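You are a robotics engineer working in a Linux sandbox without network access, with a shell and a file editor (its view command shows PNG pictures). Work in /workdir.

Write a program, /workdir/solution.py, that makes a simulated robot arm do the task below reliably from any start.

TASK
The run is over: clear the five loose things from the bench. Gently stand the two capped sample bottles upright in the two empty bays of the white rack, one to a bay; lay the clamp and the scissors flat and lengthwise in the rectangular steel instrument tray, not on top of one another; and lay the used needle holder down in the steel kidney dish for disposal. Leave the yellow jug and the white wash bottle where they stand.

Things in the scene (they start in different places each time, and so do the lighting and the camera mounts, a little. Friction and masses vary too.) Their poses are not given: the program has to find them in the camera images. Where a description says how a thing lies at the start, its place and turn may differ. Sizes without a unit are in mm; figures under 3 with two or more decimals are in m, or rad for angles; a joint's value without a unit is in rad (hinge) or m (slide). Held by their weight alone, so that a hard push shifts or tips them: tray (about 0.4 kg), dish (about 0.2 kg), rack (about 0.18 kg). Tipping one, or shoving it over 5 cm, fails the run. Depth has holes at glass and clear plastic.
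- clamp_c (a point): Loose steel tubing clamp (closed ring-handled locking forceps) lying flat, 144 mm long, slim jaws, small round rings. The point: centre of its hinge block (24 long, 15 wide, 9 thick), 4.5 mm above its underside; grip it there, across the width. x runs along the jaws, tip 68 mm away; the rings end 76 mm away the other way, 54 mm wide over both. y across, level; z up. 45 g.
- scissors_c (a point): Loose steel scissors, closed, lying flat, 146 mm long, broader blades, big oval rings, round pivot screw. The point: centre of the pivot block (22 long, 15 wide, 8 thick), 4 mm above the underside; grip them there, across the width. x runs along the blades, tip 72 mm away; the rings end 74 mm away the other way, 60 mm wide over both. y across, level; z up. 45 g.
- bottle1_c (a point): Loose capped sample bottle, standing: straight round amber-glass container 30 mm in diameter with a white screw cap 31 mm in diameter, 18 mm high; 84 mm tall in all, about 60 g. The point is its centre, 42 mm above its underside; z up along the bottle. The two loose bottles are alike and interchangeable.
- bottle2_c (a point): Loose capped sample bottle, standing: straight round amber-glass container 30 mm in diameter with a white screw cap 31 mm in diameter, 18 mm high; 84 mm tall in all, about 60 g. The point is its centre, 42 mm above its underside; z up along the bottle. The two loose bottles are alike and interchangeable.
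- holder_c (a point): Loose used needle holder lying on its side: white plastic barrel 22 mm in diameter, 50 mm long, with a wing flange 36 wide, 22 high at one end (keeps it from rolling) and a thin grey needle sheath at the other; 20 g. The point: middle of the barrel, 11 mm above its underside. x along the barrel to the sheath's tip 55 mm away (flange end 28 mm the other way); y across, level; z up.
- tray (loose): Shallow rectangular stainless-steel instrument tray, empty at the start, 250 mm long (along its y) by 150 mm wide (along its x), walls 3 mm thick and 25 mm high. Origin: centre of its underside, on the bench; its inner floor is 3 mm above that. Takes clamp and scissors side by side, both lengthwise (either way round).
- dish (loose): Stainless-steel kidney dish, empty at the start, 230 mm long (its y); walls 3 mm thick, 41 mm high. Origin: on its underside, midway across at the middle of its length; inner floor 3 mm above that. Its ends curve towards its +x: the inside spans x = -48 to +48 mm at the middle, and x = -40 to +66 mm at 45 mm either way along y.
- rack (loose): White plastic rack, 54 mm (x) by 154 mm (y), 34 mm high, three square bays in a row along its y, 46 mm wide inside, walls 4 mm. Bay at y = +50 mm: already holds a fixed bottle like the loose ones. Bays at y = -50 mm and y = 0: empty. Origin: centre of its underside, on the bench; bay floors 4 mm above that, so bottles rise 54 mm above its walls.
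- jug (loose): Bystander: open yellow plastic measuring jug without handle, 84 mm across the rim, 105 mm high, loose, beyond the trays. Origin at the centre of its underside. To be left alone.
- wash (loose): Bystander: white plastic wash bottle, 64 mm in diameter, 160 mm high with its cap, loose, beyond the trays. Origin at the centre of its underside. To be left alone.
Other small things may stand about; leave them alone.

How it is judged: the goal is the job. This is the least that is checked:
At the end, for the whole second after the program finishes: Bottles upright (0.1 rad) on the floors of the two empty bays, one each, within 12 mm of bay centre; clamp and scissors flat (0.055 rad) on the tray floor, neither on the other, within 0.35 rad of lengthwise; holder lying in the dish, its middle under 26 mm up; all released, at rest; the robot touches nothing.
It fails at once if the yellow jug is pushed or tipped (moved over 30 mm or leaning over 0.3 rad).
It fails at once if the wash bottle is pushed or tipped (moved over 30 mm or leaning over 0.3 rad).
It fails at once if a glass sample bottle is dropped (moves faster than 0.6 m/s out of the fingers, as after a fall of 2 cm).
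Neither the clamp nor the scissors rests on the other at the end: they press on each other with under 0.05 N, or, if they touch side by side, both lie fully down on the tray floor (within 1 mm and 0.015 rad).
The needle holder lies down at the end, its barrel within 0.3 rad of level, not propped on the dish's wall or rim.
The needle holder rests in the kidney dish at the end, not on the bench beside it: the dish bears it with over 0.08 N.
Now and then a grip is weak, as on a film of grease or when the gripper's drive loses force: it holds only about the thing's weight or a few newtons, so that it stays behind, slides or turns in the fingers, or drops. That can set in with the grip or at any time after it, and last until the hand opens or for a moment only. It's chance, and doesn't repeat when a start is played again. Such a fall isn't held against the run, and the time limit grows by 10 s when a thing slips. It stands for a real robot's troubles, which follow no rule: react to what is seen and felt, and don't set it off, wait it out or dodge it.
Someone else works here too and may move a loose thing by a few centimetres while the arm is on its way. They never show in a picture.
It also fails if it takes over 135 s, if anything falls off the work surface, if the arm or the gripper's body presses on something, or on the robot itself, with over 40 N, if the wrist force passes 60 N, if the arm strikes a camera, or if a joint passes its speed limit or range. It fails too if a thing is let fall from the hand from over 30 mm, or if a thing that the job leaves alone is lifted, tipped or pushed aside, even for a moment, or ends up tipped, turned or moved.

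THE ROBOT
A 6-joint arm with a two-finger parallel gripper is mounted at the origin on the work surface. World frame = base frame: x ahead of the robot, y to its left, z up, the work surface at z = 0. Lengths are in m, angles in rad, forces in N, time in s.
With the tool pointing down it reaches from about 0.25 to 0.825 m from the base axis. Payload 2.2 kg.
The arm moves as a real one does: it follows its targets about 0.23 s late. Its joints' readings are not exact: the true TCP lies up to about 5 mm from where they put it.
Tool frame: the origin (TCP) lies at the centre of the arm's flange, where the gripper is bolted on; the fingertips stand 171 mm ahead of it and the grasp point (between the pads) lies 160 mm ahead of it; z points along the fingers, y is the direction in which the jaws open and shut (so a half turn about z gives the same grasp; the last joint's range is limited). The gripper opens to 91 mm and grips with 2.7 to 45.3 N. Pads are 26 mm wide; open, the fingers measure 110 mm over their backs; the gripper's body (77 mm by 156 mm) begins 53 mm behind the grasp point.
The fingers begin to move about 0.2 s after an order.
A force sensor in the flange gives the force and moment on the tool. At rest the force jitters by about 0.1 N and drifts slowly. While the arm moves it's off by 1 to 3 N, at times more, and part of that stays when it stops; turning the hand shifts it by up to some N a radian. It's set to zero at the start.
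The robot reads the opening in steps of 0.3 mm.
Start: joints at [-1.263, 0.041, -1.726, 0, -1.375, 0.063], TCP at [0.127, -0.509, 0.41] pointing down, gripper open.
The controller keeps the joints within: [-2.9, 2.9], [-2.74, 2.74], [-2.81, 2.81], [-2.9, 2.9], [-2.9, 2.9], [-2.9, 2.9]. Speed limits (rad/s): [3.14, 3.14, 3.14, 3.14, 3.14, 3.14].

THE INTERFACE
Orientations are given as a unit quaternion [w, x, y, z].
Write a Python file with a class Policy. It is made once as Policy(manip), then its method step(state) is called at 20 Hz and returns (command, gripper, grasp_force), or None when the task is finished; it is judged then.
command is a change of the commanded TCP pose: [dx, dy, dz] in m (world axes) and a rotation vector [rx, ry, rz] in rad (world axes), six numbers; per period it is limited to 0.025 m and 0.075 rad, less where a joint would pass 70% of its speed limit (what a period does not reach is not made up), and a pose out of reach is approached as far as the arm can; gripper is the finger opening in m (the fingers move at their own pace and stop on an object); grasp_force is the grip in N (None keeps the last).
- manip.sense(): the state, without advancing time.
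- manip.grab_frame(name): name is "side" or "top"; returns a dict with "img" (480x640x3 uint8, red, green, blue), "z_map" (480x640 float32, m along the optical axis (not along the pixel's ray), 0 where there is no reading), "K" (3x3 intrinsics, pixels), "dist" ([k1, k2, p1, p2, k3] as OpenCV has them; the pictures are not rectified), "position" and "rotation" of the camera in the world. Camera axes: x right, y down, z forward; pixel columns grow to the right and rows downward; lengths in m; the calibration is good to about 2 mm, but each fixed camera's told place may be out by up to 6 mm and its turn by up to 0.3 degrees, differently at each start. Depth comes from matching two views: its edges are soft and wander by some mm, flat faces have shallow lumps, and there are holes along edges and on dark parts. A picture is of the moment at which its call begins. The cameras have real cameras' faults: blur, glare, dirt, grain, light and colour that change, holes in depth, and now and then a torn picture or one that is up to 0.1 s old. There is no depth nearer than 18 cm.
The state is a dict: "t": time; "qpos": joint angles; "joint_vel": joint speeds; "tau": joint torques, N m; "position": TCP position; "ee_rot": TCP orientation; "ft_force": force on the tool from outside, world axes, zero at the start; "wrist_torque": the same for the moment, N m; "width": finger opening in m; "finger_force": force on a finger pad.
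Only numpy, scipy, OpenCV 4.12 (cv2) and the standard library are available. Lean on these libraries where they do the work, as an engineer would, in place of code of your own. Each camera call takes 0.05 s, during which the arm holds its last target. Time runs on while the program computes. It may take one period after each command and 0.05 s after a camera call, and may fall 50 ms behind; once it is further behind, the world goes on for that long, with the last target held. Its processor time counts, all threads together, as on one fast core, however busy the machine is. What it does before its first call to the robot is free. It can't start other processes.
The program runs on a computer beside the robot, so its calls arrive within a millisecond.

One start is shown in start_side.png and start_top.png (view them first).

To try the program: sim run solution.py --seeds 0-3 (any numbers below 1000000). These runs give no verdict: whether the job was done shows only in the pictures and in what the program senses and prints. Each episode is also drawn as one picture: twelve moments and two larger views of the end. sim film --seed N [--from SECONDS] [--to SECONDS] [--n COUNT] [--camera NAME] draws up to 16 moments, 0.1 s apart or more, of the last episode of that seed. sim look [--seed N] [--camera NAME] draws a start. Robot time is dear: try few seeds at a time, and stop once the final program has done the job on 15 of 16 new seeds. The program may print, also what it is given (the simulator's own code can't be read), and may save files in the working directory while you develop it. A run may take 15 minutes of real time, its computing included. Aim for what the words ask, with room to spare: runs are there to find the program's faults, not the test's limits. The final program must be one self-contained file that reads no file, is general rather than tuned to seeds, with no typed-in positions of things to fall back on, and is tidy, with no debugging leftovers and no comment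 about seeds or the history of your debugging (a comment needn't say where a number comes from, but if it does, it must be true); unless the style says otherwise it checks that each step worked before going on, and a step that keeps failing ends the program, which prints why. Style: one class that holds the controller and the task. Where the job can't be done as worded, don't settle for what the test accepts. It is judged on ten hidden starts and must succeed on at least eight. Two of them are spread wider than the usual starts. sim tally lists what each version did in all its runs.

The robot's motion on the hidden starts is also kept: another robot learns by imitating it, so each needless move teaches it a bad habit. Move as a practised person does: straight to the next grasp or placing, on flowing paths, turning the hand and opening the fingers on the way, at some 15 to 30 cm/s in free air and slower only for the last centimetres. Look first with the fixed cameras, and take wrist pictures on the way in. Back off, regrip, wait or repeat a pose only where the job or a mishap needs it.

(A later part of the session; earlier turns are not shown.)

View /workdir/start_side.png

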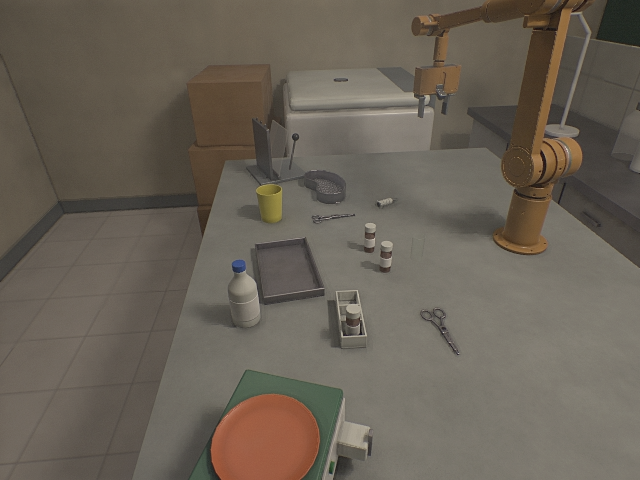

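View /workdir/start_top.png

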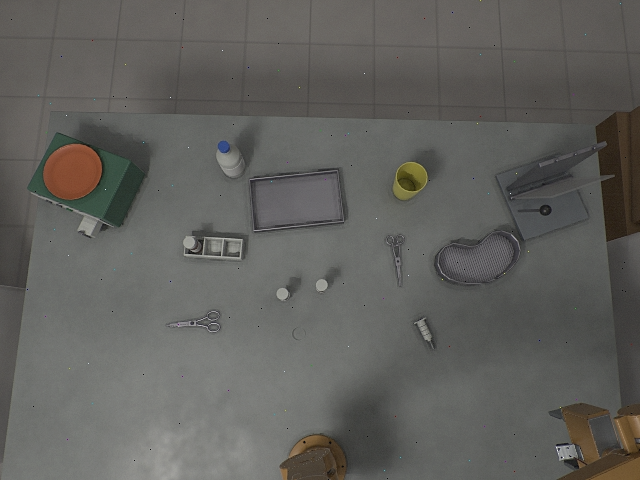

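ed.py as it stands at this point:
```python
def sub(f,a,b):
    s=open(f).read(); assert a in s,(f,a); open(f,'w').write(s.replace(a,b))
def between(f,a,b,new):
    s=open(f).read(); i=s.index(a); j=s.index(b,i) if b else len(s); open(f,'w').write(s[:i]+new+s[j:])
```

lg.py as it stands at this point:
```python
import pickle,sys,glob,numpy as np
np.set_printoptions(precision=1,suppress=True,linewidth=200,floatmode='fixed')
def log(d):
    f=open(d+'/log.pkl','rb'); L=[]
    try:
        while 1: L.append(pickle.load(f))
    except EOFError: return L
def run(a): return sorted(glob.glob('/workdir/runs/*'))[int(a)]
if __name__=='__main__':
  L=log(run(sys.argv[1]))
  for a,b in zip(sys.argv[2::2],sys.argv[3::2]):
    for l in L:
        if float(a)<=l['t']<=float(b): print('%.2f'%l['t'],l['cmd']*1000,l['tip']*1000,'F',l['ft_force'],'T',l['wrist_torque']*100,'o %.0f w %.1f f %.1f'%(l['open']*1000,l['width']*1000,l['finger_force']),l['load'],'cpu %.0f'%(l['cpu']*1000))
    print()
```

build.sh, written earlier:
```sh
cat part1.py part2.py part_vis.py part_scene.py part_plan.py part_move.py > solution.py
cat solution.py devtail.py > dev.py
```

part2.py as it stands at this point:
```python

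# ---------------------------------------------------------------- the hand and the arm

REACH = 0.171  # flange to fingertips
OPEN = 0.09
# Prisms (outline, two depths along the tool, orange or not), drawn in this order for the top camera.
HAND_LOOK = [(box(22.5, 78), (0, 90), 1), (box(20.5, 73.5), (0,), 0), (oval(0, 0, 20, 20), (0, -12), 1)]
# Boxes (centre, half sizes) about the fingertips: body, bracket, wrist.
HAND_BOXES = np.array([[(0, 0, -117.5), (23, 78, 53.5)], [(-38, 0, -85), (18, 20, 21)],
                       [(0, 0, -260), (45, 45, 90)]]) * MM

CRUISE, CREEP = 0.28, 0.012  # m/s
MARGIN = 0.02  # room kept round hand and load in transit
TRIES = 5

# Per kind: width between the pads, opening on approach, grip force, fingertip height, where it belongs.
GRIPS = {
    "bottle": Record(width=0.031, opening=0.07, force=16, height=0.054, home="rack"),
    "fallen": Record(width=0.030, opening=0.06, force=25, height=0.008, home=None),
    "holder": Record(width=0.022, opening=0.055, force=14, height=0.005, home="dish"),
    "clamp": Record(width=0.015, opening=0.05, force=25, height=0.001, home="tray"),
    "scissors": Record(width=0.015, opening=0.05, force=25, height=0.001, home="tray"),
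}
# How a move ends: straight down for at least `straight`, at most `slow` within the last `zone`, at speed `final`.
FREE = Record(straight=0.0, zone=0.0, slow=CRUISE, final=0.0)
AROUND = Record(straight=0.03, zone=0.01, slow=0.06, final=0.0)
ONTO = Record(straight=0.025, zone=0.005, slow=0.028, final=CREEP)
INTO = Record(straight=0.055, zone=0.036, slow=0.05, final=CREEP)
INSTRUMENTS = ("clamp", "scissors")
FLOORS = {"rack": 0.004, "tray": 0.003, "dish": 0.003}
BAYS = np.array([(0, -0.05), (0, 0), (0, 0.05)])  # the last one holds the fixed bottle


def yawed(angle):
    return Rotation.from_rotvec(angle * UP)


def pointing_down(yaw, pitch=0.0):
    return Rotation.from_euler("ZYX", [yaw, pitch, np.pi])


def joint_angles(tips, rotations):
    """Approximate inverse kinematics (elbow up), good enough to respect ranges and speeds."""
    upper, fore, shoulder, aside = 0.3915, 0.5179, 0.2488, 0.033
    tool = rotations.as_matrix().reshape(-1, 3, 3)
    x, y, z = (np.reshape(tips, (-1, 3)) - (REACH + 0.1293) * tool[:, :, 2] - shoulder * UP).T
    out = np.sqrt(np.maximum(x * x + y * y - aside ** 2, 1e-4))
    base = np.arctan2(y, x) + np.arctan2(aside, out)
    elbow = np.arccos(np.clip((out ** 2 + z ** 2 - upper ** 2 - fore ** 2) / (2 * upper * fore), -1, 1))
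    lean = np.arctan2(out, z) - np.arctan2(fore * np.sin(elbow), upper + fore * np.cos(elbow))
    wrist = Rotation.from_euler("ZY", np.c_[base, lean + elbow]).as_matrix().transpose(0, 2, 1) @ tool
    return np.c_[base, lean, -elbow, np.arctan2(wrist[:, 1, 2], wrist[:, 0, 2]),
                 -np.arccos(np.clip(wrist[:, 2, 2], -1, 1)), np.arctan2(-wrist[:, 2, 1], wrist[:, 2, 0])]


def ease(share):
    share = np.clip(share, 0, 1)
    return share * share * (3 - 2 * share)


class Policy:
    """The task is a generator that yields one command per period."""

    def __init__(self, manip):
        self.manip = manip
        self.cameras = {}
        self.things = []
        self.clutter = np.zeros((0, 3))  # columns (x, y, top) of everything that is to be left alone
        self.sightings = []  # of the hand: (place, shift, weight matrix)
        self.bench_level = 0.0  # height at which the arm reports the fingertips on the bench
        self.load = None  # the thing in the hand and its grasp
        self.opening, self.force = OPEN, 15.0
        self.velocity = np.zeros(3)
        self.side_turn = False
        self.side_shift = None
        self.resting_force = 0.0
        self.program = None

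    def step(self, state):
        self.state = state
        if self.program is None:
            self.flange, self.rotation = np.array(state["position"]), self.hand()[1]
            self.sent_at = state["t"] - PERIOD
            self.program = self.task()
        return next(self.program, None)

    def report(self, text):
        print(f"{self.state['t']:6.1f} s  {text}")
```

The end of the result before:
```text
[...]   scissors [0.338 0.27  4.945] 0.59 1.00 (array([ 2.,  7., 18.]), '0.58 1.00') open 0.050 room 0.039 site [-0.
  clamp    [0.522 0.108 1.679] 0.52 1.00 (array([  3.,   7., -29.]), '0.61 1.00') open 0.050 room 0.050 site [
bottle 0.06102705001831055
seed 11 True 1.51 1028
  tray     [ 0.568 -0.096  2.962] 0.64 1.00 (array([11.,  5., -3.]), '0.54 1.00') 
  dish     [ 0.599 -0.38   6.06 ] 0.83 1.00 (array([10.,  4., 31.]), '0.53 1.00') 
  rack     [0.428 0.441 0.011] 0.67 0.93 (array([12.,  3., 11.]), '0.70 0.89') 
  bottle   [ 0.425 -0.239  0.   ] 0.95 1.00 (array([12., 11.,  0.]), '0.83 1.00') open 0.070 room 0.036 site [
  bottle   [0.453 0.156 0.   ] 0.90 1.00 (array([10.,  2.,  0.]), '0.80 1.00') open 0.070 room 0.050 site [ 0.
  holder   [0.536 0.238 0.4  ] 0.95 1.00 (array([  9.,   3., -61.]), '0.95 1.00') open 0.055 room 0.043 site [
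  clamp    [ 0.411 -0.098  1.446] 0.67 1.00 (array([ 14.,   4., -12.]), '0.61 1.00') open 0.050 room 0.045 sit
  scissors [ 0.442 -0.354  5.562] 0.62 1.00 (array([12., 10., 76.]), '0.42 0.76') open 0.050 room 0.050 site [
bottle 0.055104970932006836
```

```bash
cd /workdir; python3 - <<'E'
from ed import *
between('part2.py',"HAND_LOOK =","# Boxes","HAND_LOOK = [(box(21.5, 77.5), (0, 88), 1), (box(19.5, 73), (0,), 0), (oval(0, 0, 20, 20), (0, -12), 1)]\n")
sub('part1.py',"86), 0.5,","86), 0.6,")
E
sh build.sh; time sim run dev.py --seeds 4-7
```

```text
seed 4: ran (37.82 s, 0.32 s of it while the program computed)
  peaks (forces smoothed over 0.04 s; joint_speed as a share of its limit): {'wrist_N': 17.26, 'joint_speed': 0.46}
  printed:
       3.6 s  feel True z=0.3 lowest -8.0 level 0.0 off [2.  3.6 0. ]
       4.3 s  grip clamp [ 0.302 -0.33   3.272] z 1.8  w 14.8 f 25.0 tip [0.  0.  1.6]
       8.0 s  feel True z=5.2 lowest -7.4 level 0.3 off [-1.7 -0.3  0.3]
      10.8 s  grip bottle [0.503 0.104 0.   ] z 55.2  w 30.3 f 16.0 tip [ 0.   0.7 55. ]
      14.9 s  feel True z=59.7 lowest 47.0 level 0.3 off [0.5 2.3 0.3]
      18.4 s  grip bottle [ 0.451 -0.057  0.   ] z 55.2  w 30.3 f 16.0 tip [-0.  -0.5 55. ]
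      22.0 s  feel True z=59.9 lowest 47.0 level 0.3 off [0.3 2.1 0.3]
      25.3 s  feel True z=0.6 lowest -8.0 level 0.3 off [-1.8  0.2  0.3]
      26.0 s  grip scissors [ 0.55  -0.026  5.213] z 0.4  w 14.8 f 25.1 tip [ 1.   0.  -0.2]
      28.4 s  feel True z=4.0 lowest -9.2 level 0.6 off [-1.6 -0.1  0.6]
      31.7 s  grip holder [0.434 0.189 3.549] z 6.6  w 21.8 f 14.1 tip [0.4 0.  6. ]
      34.4 s  feel True z=10.1 lowest -3.0 level 0.6 off [-2.6 -2.5  0.6]
      36.5 s  all five things are put away
    /workdir/runs/1799219032539325579
        bottle [ -1.  -49.5] 0.02
        bottle [-1.5 -1. ] 0.02
        holder [ 5.  13.4] -1.62
        scissors [-31.6  32.2] 1.58
        clamp [26.9  0.5] 1.58
seed 5: ran (39.13 s, 0.23 s of it while the program computed)
  peaks (forces smoothed over 0.04 s; joint_speed as a share of its limit): {'wrist_N': 16.2, 'joint_speed': 0.4}
  printed:
       3.4 s  grip holder [ 0.406 -0.265  4.574] z 6.0  w 21.8 f 14.1 tip [0.9 0.  6. ]
       6.7 s  feel True z=9.4 lowest -3.0 level 0.0 off [-2.6 -1.3  0. ]
       9.6 s  grip bottle [0.421 0.061 0.   ] z 54.9  w 30.3 f 16.0 tip [-0.  -0.2 54.9]
      12.6 s  feel True z=59.6 lowest 46.9 level 0.0 off [-3.1 -1.4  0. ]
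      16.9 s  feel True z=0.4 lowest -8.0 level 0.0 off [-3.8 -3.5  0. ]
      17.5 s  grip clamp [0.348 0.378 0.444] z 0.7  w 14.8 f 25.0 tip [0.9 0.  0.3]
      22.2 s  feel True z=4.0 lowest -8.7 level 0.4 off [-1.3  1.2  0.4]
      25.2 s  grip bottle [ 0.51  -0.154  0.   ] z 55.3  w 30.3 f 16.0 tip [-0.  -0.2 54.9]
      28.7 s  feel True z=59.5 lowest 46.9 level 0.4 off [-3.2 -1.9  0.4]
      31.5 s  feel True z=0.4 lowest -8.0 level 0.4 off [-2.6 -1.8  0.4]
      32.0 s  grip scissors [0.505 0.063 1.172] z 0.3  w 14.8 f 25.9 tip [ 0.9  0.  -0.1]
      35.2 s  feel True z=7.8 lowest -9.1 level 0.4 off [-1.3  1.2  0.4]
      37.8 s  all five things are put away
    /workdir/runs/1799219032545292374
        bottle [  1.  -49.8] 0.19
        bottle [ 2.1 -0.1] 0.19
        holder [ 5.2 12.6] -1.53
        clamp [-30.9   3.9] -1.59
        scissors [ 27.3 -13.7] -1.56
seed 6: ran (35.96 s, 0.26 s of it while the program computed)
  peaks (forces smoothed over 0.04 s; joint_speed as a share of its limit): {'wrist_N': 17.88, 'joint_speed': 0.42}
  printed:
       3.5 s  feel True z=0.3 lowest -8.0 level 0.0 off [ 0.2 -1.2  0. ]
       4.2 s  grip clamp [ 0.378 -0.248  4.297] z 2.3  w 14.8 f 25.0 tip [0.9 0.  2. ]
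       6.8 s  feel True z=5.6 lowest -7.0 level 0.3 off [-1.1 -1.7  0.3]
       9.7 s  grip holder [ 0.493 -0.044  4.305] z 6.3  w 22.0 f 13.6 tip [1.2 0.  6. ]
      12.2 s  feel True z=9.7 lowest -3.0 level 0.3 off [-0.4 -4.   0.3]
      14.9 s  grip bottle [0.518 0.099 0.   ] z 55.3  w 30.0 f 16.0 tip [ 0.  -0.1 54.9]
      18.2 s  feel True z=59.6 lowest 46.9 level 0.3 off [ 1.9 -5.1  0.3]
      21.0 s  grip bottle [0.41  0.294 0.   ] z 55.3  w 30.0 f 16.0 tip [ 0.1 -0.4 55. ]
      23.6 s  feel True z=60.8 lowest 47.0 level 0.3 off [ 1.8 -5.1  0.3]
      27.6 s  feel True z=0.1 lowest -8.0 level 0.3 off [ 0.6 -5.2  0.3]
      28.3 s  grip scissors [0.417 0.161 3.802] z 1.9  w 14.5 f 25.0 tip [ 1.  -0.   1.7]
      31.7 s  feel True z=5.4 lowest -7.3 level 0.1 off [-0.9 -2.1  0.1]
      34.7 s  all five things are put away
    /workdir/runs/1799219032746190761
        bottle [  0.8 -48.7] -0.25
        bottle [1.  1.8] -0.25
        holder [ 3.4 13.6] -1.62
        clamp [-28.    0.1] -1.55
        scissors [ 31.5 -15.4] -1.54
seed 7: ran (40.85 s, 0.3 s of it while the program computed)
  peaks (forces smoothed over 0.04 s; joint_speed as a share of its limit): {'wrist_N': 15.14, 'joint_speed': 0.48}
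  printed:
       3.0 s  grip holder [ 0.325 -0.39   1.586] z 6.0  w 21.8 f 14.0 tip [0.5 0.  6. ]
       7.7 s  feel True z=9.5 lowest -3.0 level 0.0 off [ 3.2 -1.2  0. ]
      12.2 s  feel True z=0.3 lowest -8.0 level 0.0 off [ 3.6 -1.9  0. ]
      12.9 s  grip clamp [0.316 0.39  1.24 ] z 0.4  w 14.8 f 25.3 tip [1.2 0.  0. ]
      17.3 s  feel True z=3.5 lowest -9.0 level 0.3 off [0.4 3.1 0.3]
      20.2 s  grip bottle [ 0.511 -0.098  0.   ] z 55.4  w 30.3 f 16.0 tip [-0.  -0.3 55. ]
      23.1 s  feel True z=59.8 lowest 47.0 level 0.3 off [0.7 0.8 0.3]
      26.1 s  grip bottle [0.516 0.106 0.   ] z 55.3  w 30.0 f 16.0 tip [ 0.1  0.5 55. ]
      29.5 s  feel True z=59.8 lowest 47.0 level 0.3 off [0.5 0.8 0.3]
      33.0 s  feel True z=0.5 lowest -8.0 level 0.3 off [ 1.4 -1.7  0.3]
      33.7 s  grip scissors [0.535 0.179 0.195] z 0.5  w 14.8 f 25.5 tip [1.6 0.  0. ]
      37.2 s  feel True z=3.6 lowest -9.0 level 0.5 off [0.1 1.8 0.5]
      39.5 s  all five things are put away
    /workdir/runs/1799219032665521160
        bottle [ -0.2 -48.5] 0.15
        bottle [-0.1  1. ] 0.15
        holder [  4.3 -14.3] 1.62
        scissors [-32.1 -30.7] -1.57
        clamp [28.8  1.9] -1.53
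seed 4 drawn, picture: /workdir/pics/film_22_4.png
seed 5 drawn, picture: /workdir/pics/film_22_5.png
seed 6 drawn, picture: /workdir/pics/film_22_6.png
seed 7 drawn, picture: /workdir/pics/film_22_7.png
4 run

real	6m45.471s
user	0m0.083s
sys	0m0.015s
```

```bash
cd /workdir; cat > pl.py <<'E'
from lg import *
import cv2
rows=[]
for a in sys.argv[1:]:
    L=log(run(a)); T=np.array([l['t'] for l in L]); P=np.array([l['tip'] for l in L]); im=np.full((400,1900,3),255,np.uint8)
    ts=np.array([l['t'] for l in L]); g=np.arange(0,T[-1],.05); Pi=np.stack([np.interp(g,T,x) for x in P.T],1)
    from scipy.ndimage import gaussian_filter1d as gf
    v=np.linalg.norm(np.gradient(gf(Pi,1.5,axis=0),.05,axis=0),axis=1)
    pl=lambda x,y,c:cv2.polylines(im,[np.c_[x,y].astype(np.int32)],False,c,1,cv2.LINE_AA)
    pl(300-P[:,1]*550,400-(P[:,0]-.15)*550,(200,0,0)); pl(900-P[:,1]*550,390-P[:,2]*1100,(0,120,0))
    for k in(0,.1,.2,.3): pl(np.array([1200,1900]),np.array([1,1])*(390-k*1100),(200,200,200))
    s=700/T[-1]; pl(1200+g*s,390-v*1100,(0,0,220)); pl(1200+T*s,390-P[:,2]*1100,(0,120,0)); pl(1200+T*s,100-np.array([l['qpos'][5] for l in L])*30,(0,0,0))
    rows.append(im); print(run(a),'cpu max',np.percentile([l['cpu'] for l in L[1:]],[90,99,100]))
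cv2.imwrite('pics/p.png',np.vstack(rows))
E
python3 pl.py -4 -3 -2 -1; python3 lg.py -3 34.6 35.8 | cut -c1-130
```

View /workdir/pics/p.png

View /workdir/pics/film_22_5.png

```text
/workdir/runs/1799219032539325579 cpu max [0.1 0.1 0.2]
/workdir/runs/1799219032545292374 cpu max [0.1 0.1 0.2]
/workdir/runs/1799219032665521160 cpu max [0.1 0.1 0.1]
/workdir/runs/1799219032746190761 cpu max [0.1 0.1 0.1]
34.63 [ 526.8 -336.8    7.7] [ 527.5 -336.2   17.5] F [ 1.3 -7.8 -0.5] T [-45.1  -6.1  29.5] o 0 w 14.2 f 25.0 scissors cpu 0
34.68 [ 526.8 -336.8    7.1] [ 527.9 -336.5   15.4] F [ 1.1 -7.9 -0.0] T [-47.2  -7.0  31.9] o 0 w 14.2 f 25.0 scissors cpu 0
34.73 [ 526.8 -336.8    6.5] [ 528.1 -336.7   13.8] F [ 1.6 -8.2 -0.2] T [-47.5  -5.6  29.1] o 0 w 14.2 f 25.0 scissors cpu 1
34.78 [ 526.8 -336.8    5.9] [ 528.3 -336.9   12.6] F [ 1.7 -8.1  0.0] T [-48.3  -5.7  31.5] o 0 w 14.2 f 25.0 scissors cpu 1
34.83 [ 526.8 -336.8    5.3] [ 528.4 -337.1   11.7] F [ 1.8 -8.2  0.1] T [-48.0  -7.9  32.2] o 0 w 14.2 f 25.0 scissors cpu 0
34.88 [ 526.8 -336.8    4.7] [ 528.6 -337.2   11.0] F [ 1.4 -7.9  1.4] T [-53.8  -2.7  28.6] o 0 w 14.2 f 25.0 scissors cpu 0
34.93 [ 526.8 -336.8    4.1] [ 528.7 -337.4   10.3] F [ 1.7 -8.1  1.3] T [-54.7  -6.3  30.7] o 0 w 14.2 f 25.0 scissors cpu 0
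34.98 [ 526.8 -336.8    3.5] [ 528.9 -337.5    9.7] F [ 1.2 -7.6  2.0] T [-53.6   0.1  28.1] o 0 w 14.2 f 25.0 scissors cpu 0
35.03 [ 526.8 -336.8    2.9] [ 529.0 -337.6    9.2] F [ 1.1 -7.1  2.1] T [-56.1   3.1  27.0] o 0 w 14.2 f 25.0 scissors cpu 0
35.08 [ 526.8 -336.8    2.3] [ 529.1 -337.6    8.6] F [ 0.9 -7.4  2.6] T [-59.8   5.1  27.2] o 0 w 14.2 f 25.0 scissors cpu 0
35.13 [ 526.8 -336.8    1.7] [ 529.2 -337.7    8.1] F [ 1.1 -7.2  3.0] T [-62.1   3.0  28.0] o 0 w 14.2 f 25.0 scissors cpu 1
35.18 [ 526.8 -336.8    8.8] [ 529.3 -337.8    7.8] F [ 1.0 -7.4  7.6] T [-60.5  12.3  28.3] o 0 w 14.2 f 25.0 scissors cpu 1
35.23 [ 526.8 -336.8    8.8] [ 529.4 -337.9    7.7] F [-0.2 -7.2 11.7] T [-55.0  21.7  26.4] o 29 w 14.2 f 25.1 None cpu 0
35.28 [ 526.8 -336.8    8.8] [ 529.5 -337.9    7.7] F [ 0.3 -7.3 11.7] T [-58.3  23.4  28.1] o 29 w 14.2 f 25.1 None cpu 0
35.33 [ 526.8 -336.8    8.8] [ 529.5 -338.0    7.7] F [ 0.1 -7.7 11.3] T [-59.0  22.7  28.8] o 29 w 14.2 f 25.1 None cpu 0
35.38 [ 526.8 -336.8    8.8] [ 529.5 -337.9    7.7] F [ 0.2 -7.3 12.0] T [-57.9  22.2  27.8] o 29 w 14.2 f 25.1 None cpu 0
35.43 [ 526.8 -336.8    8.8] [ 529.5 -337.9    7.7] F [-0.0 -7.4 11.3] T [-58.9  22.0  29.2] o 29 w 14.2 f 25.1 None cpu 1
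35.48 [ 526.8 -336.8    8.8] [ 529.1 -337.7    7.1] F [ 0.9 -8.0 -0.6] T [-45.0   2.4  32.2] o 29 w 16.8 f 0.0 None cpu 0
35.53 [ 526.8 -336.8   12.0] [ 529.2 -337.7    7.2] F [ 1.6 -7.4  0.1] T [-44.5  -5.5  28.9] o 29 w 21.2 f 0.0 None cpu 28
35.58 [ 526.8 -336.8   18.8] [ 528.4 -337.3    7.2] F [ 1.6 -8.5  1.2] T [-50.0 -11.3  29.8] o 29 w 25.9 f 0.0 None cpu 96
35.68 [ 526.9 -336.9   29.3] [ 528.0 -337.0    7.8] F [ 1.3 -8.4 -0.0] T [-48.2  -9.0  31.2] o 29 w 28.5 f 0.0 None cpu 0
35.73 [ 526.4 -337.2   43.7] [ 527.4 -336.7    8.8] F [ 1.3 -7.4  0.5] T [-45.3  -7.7  30.4] o 29 w 28.7 f 0.0 None cpu 3
35.78 [ 524.7 -338.0   61.4] [ 525.8 -335.9   15.2] F [ 1.2 -8.4 -0.5] T [-49.2  -9.1  31.3] o 29 w 29.0 f 0.0 None cpu 119
```

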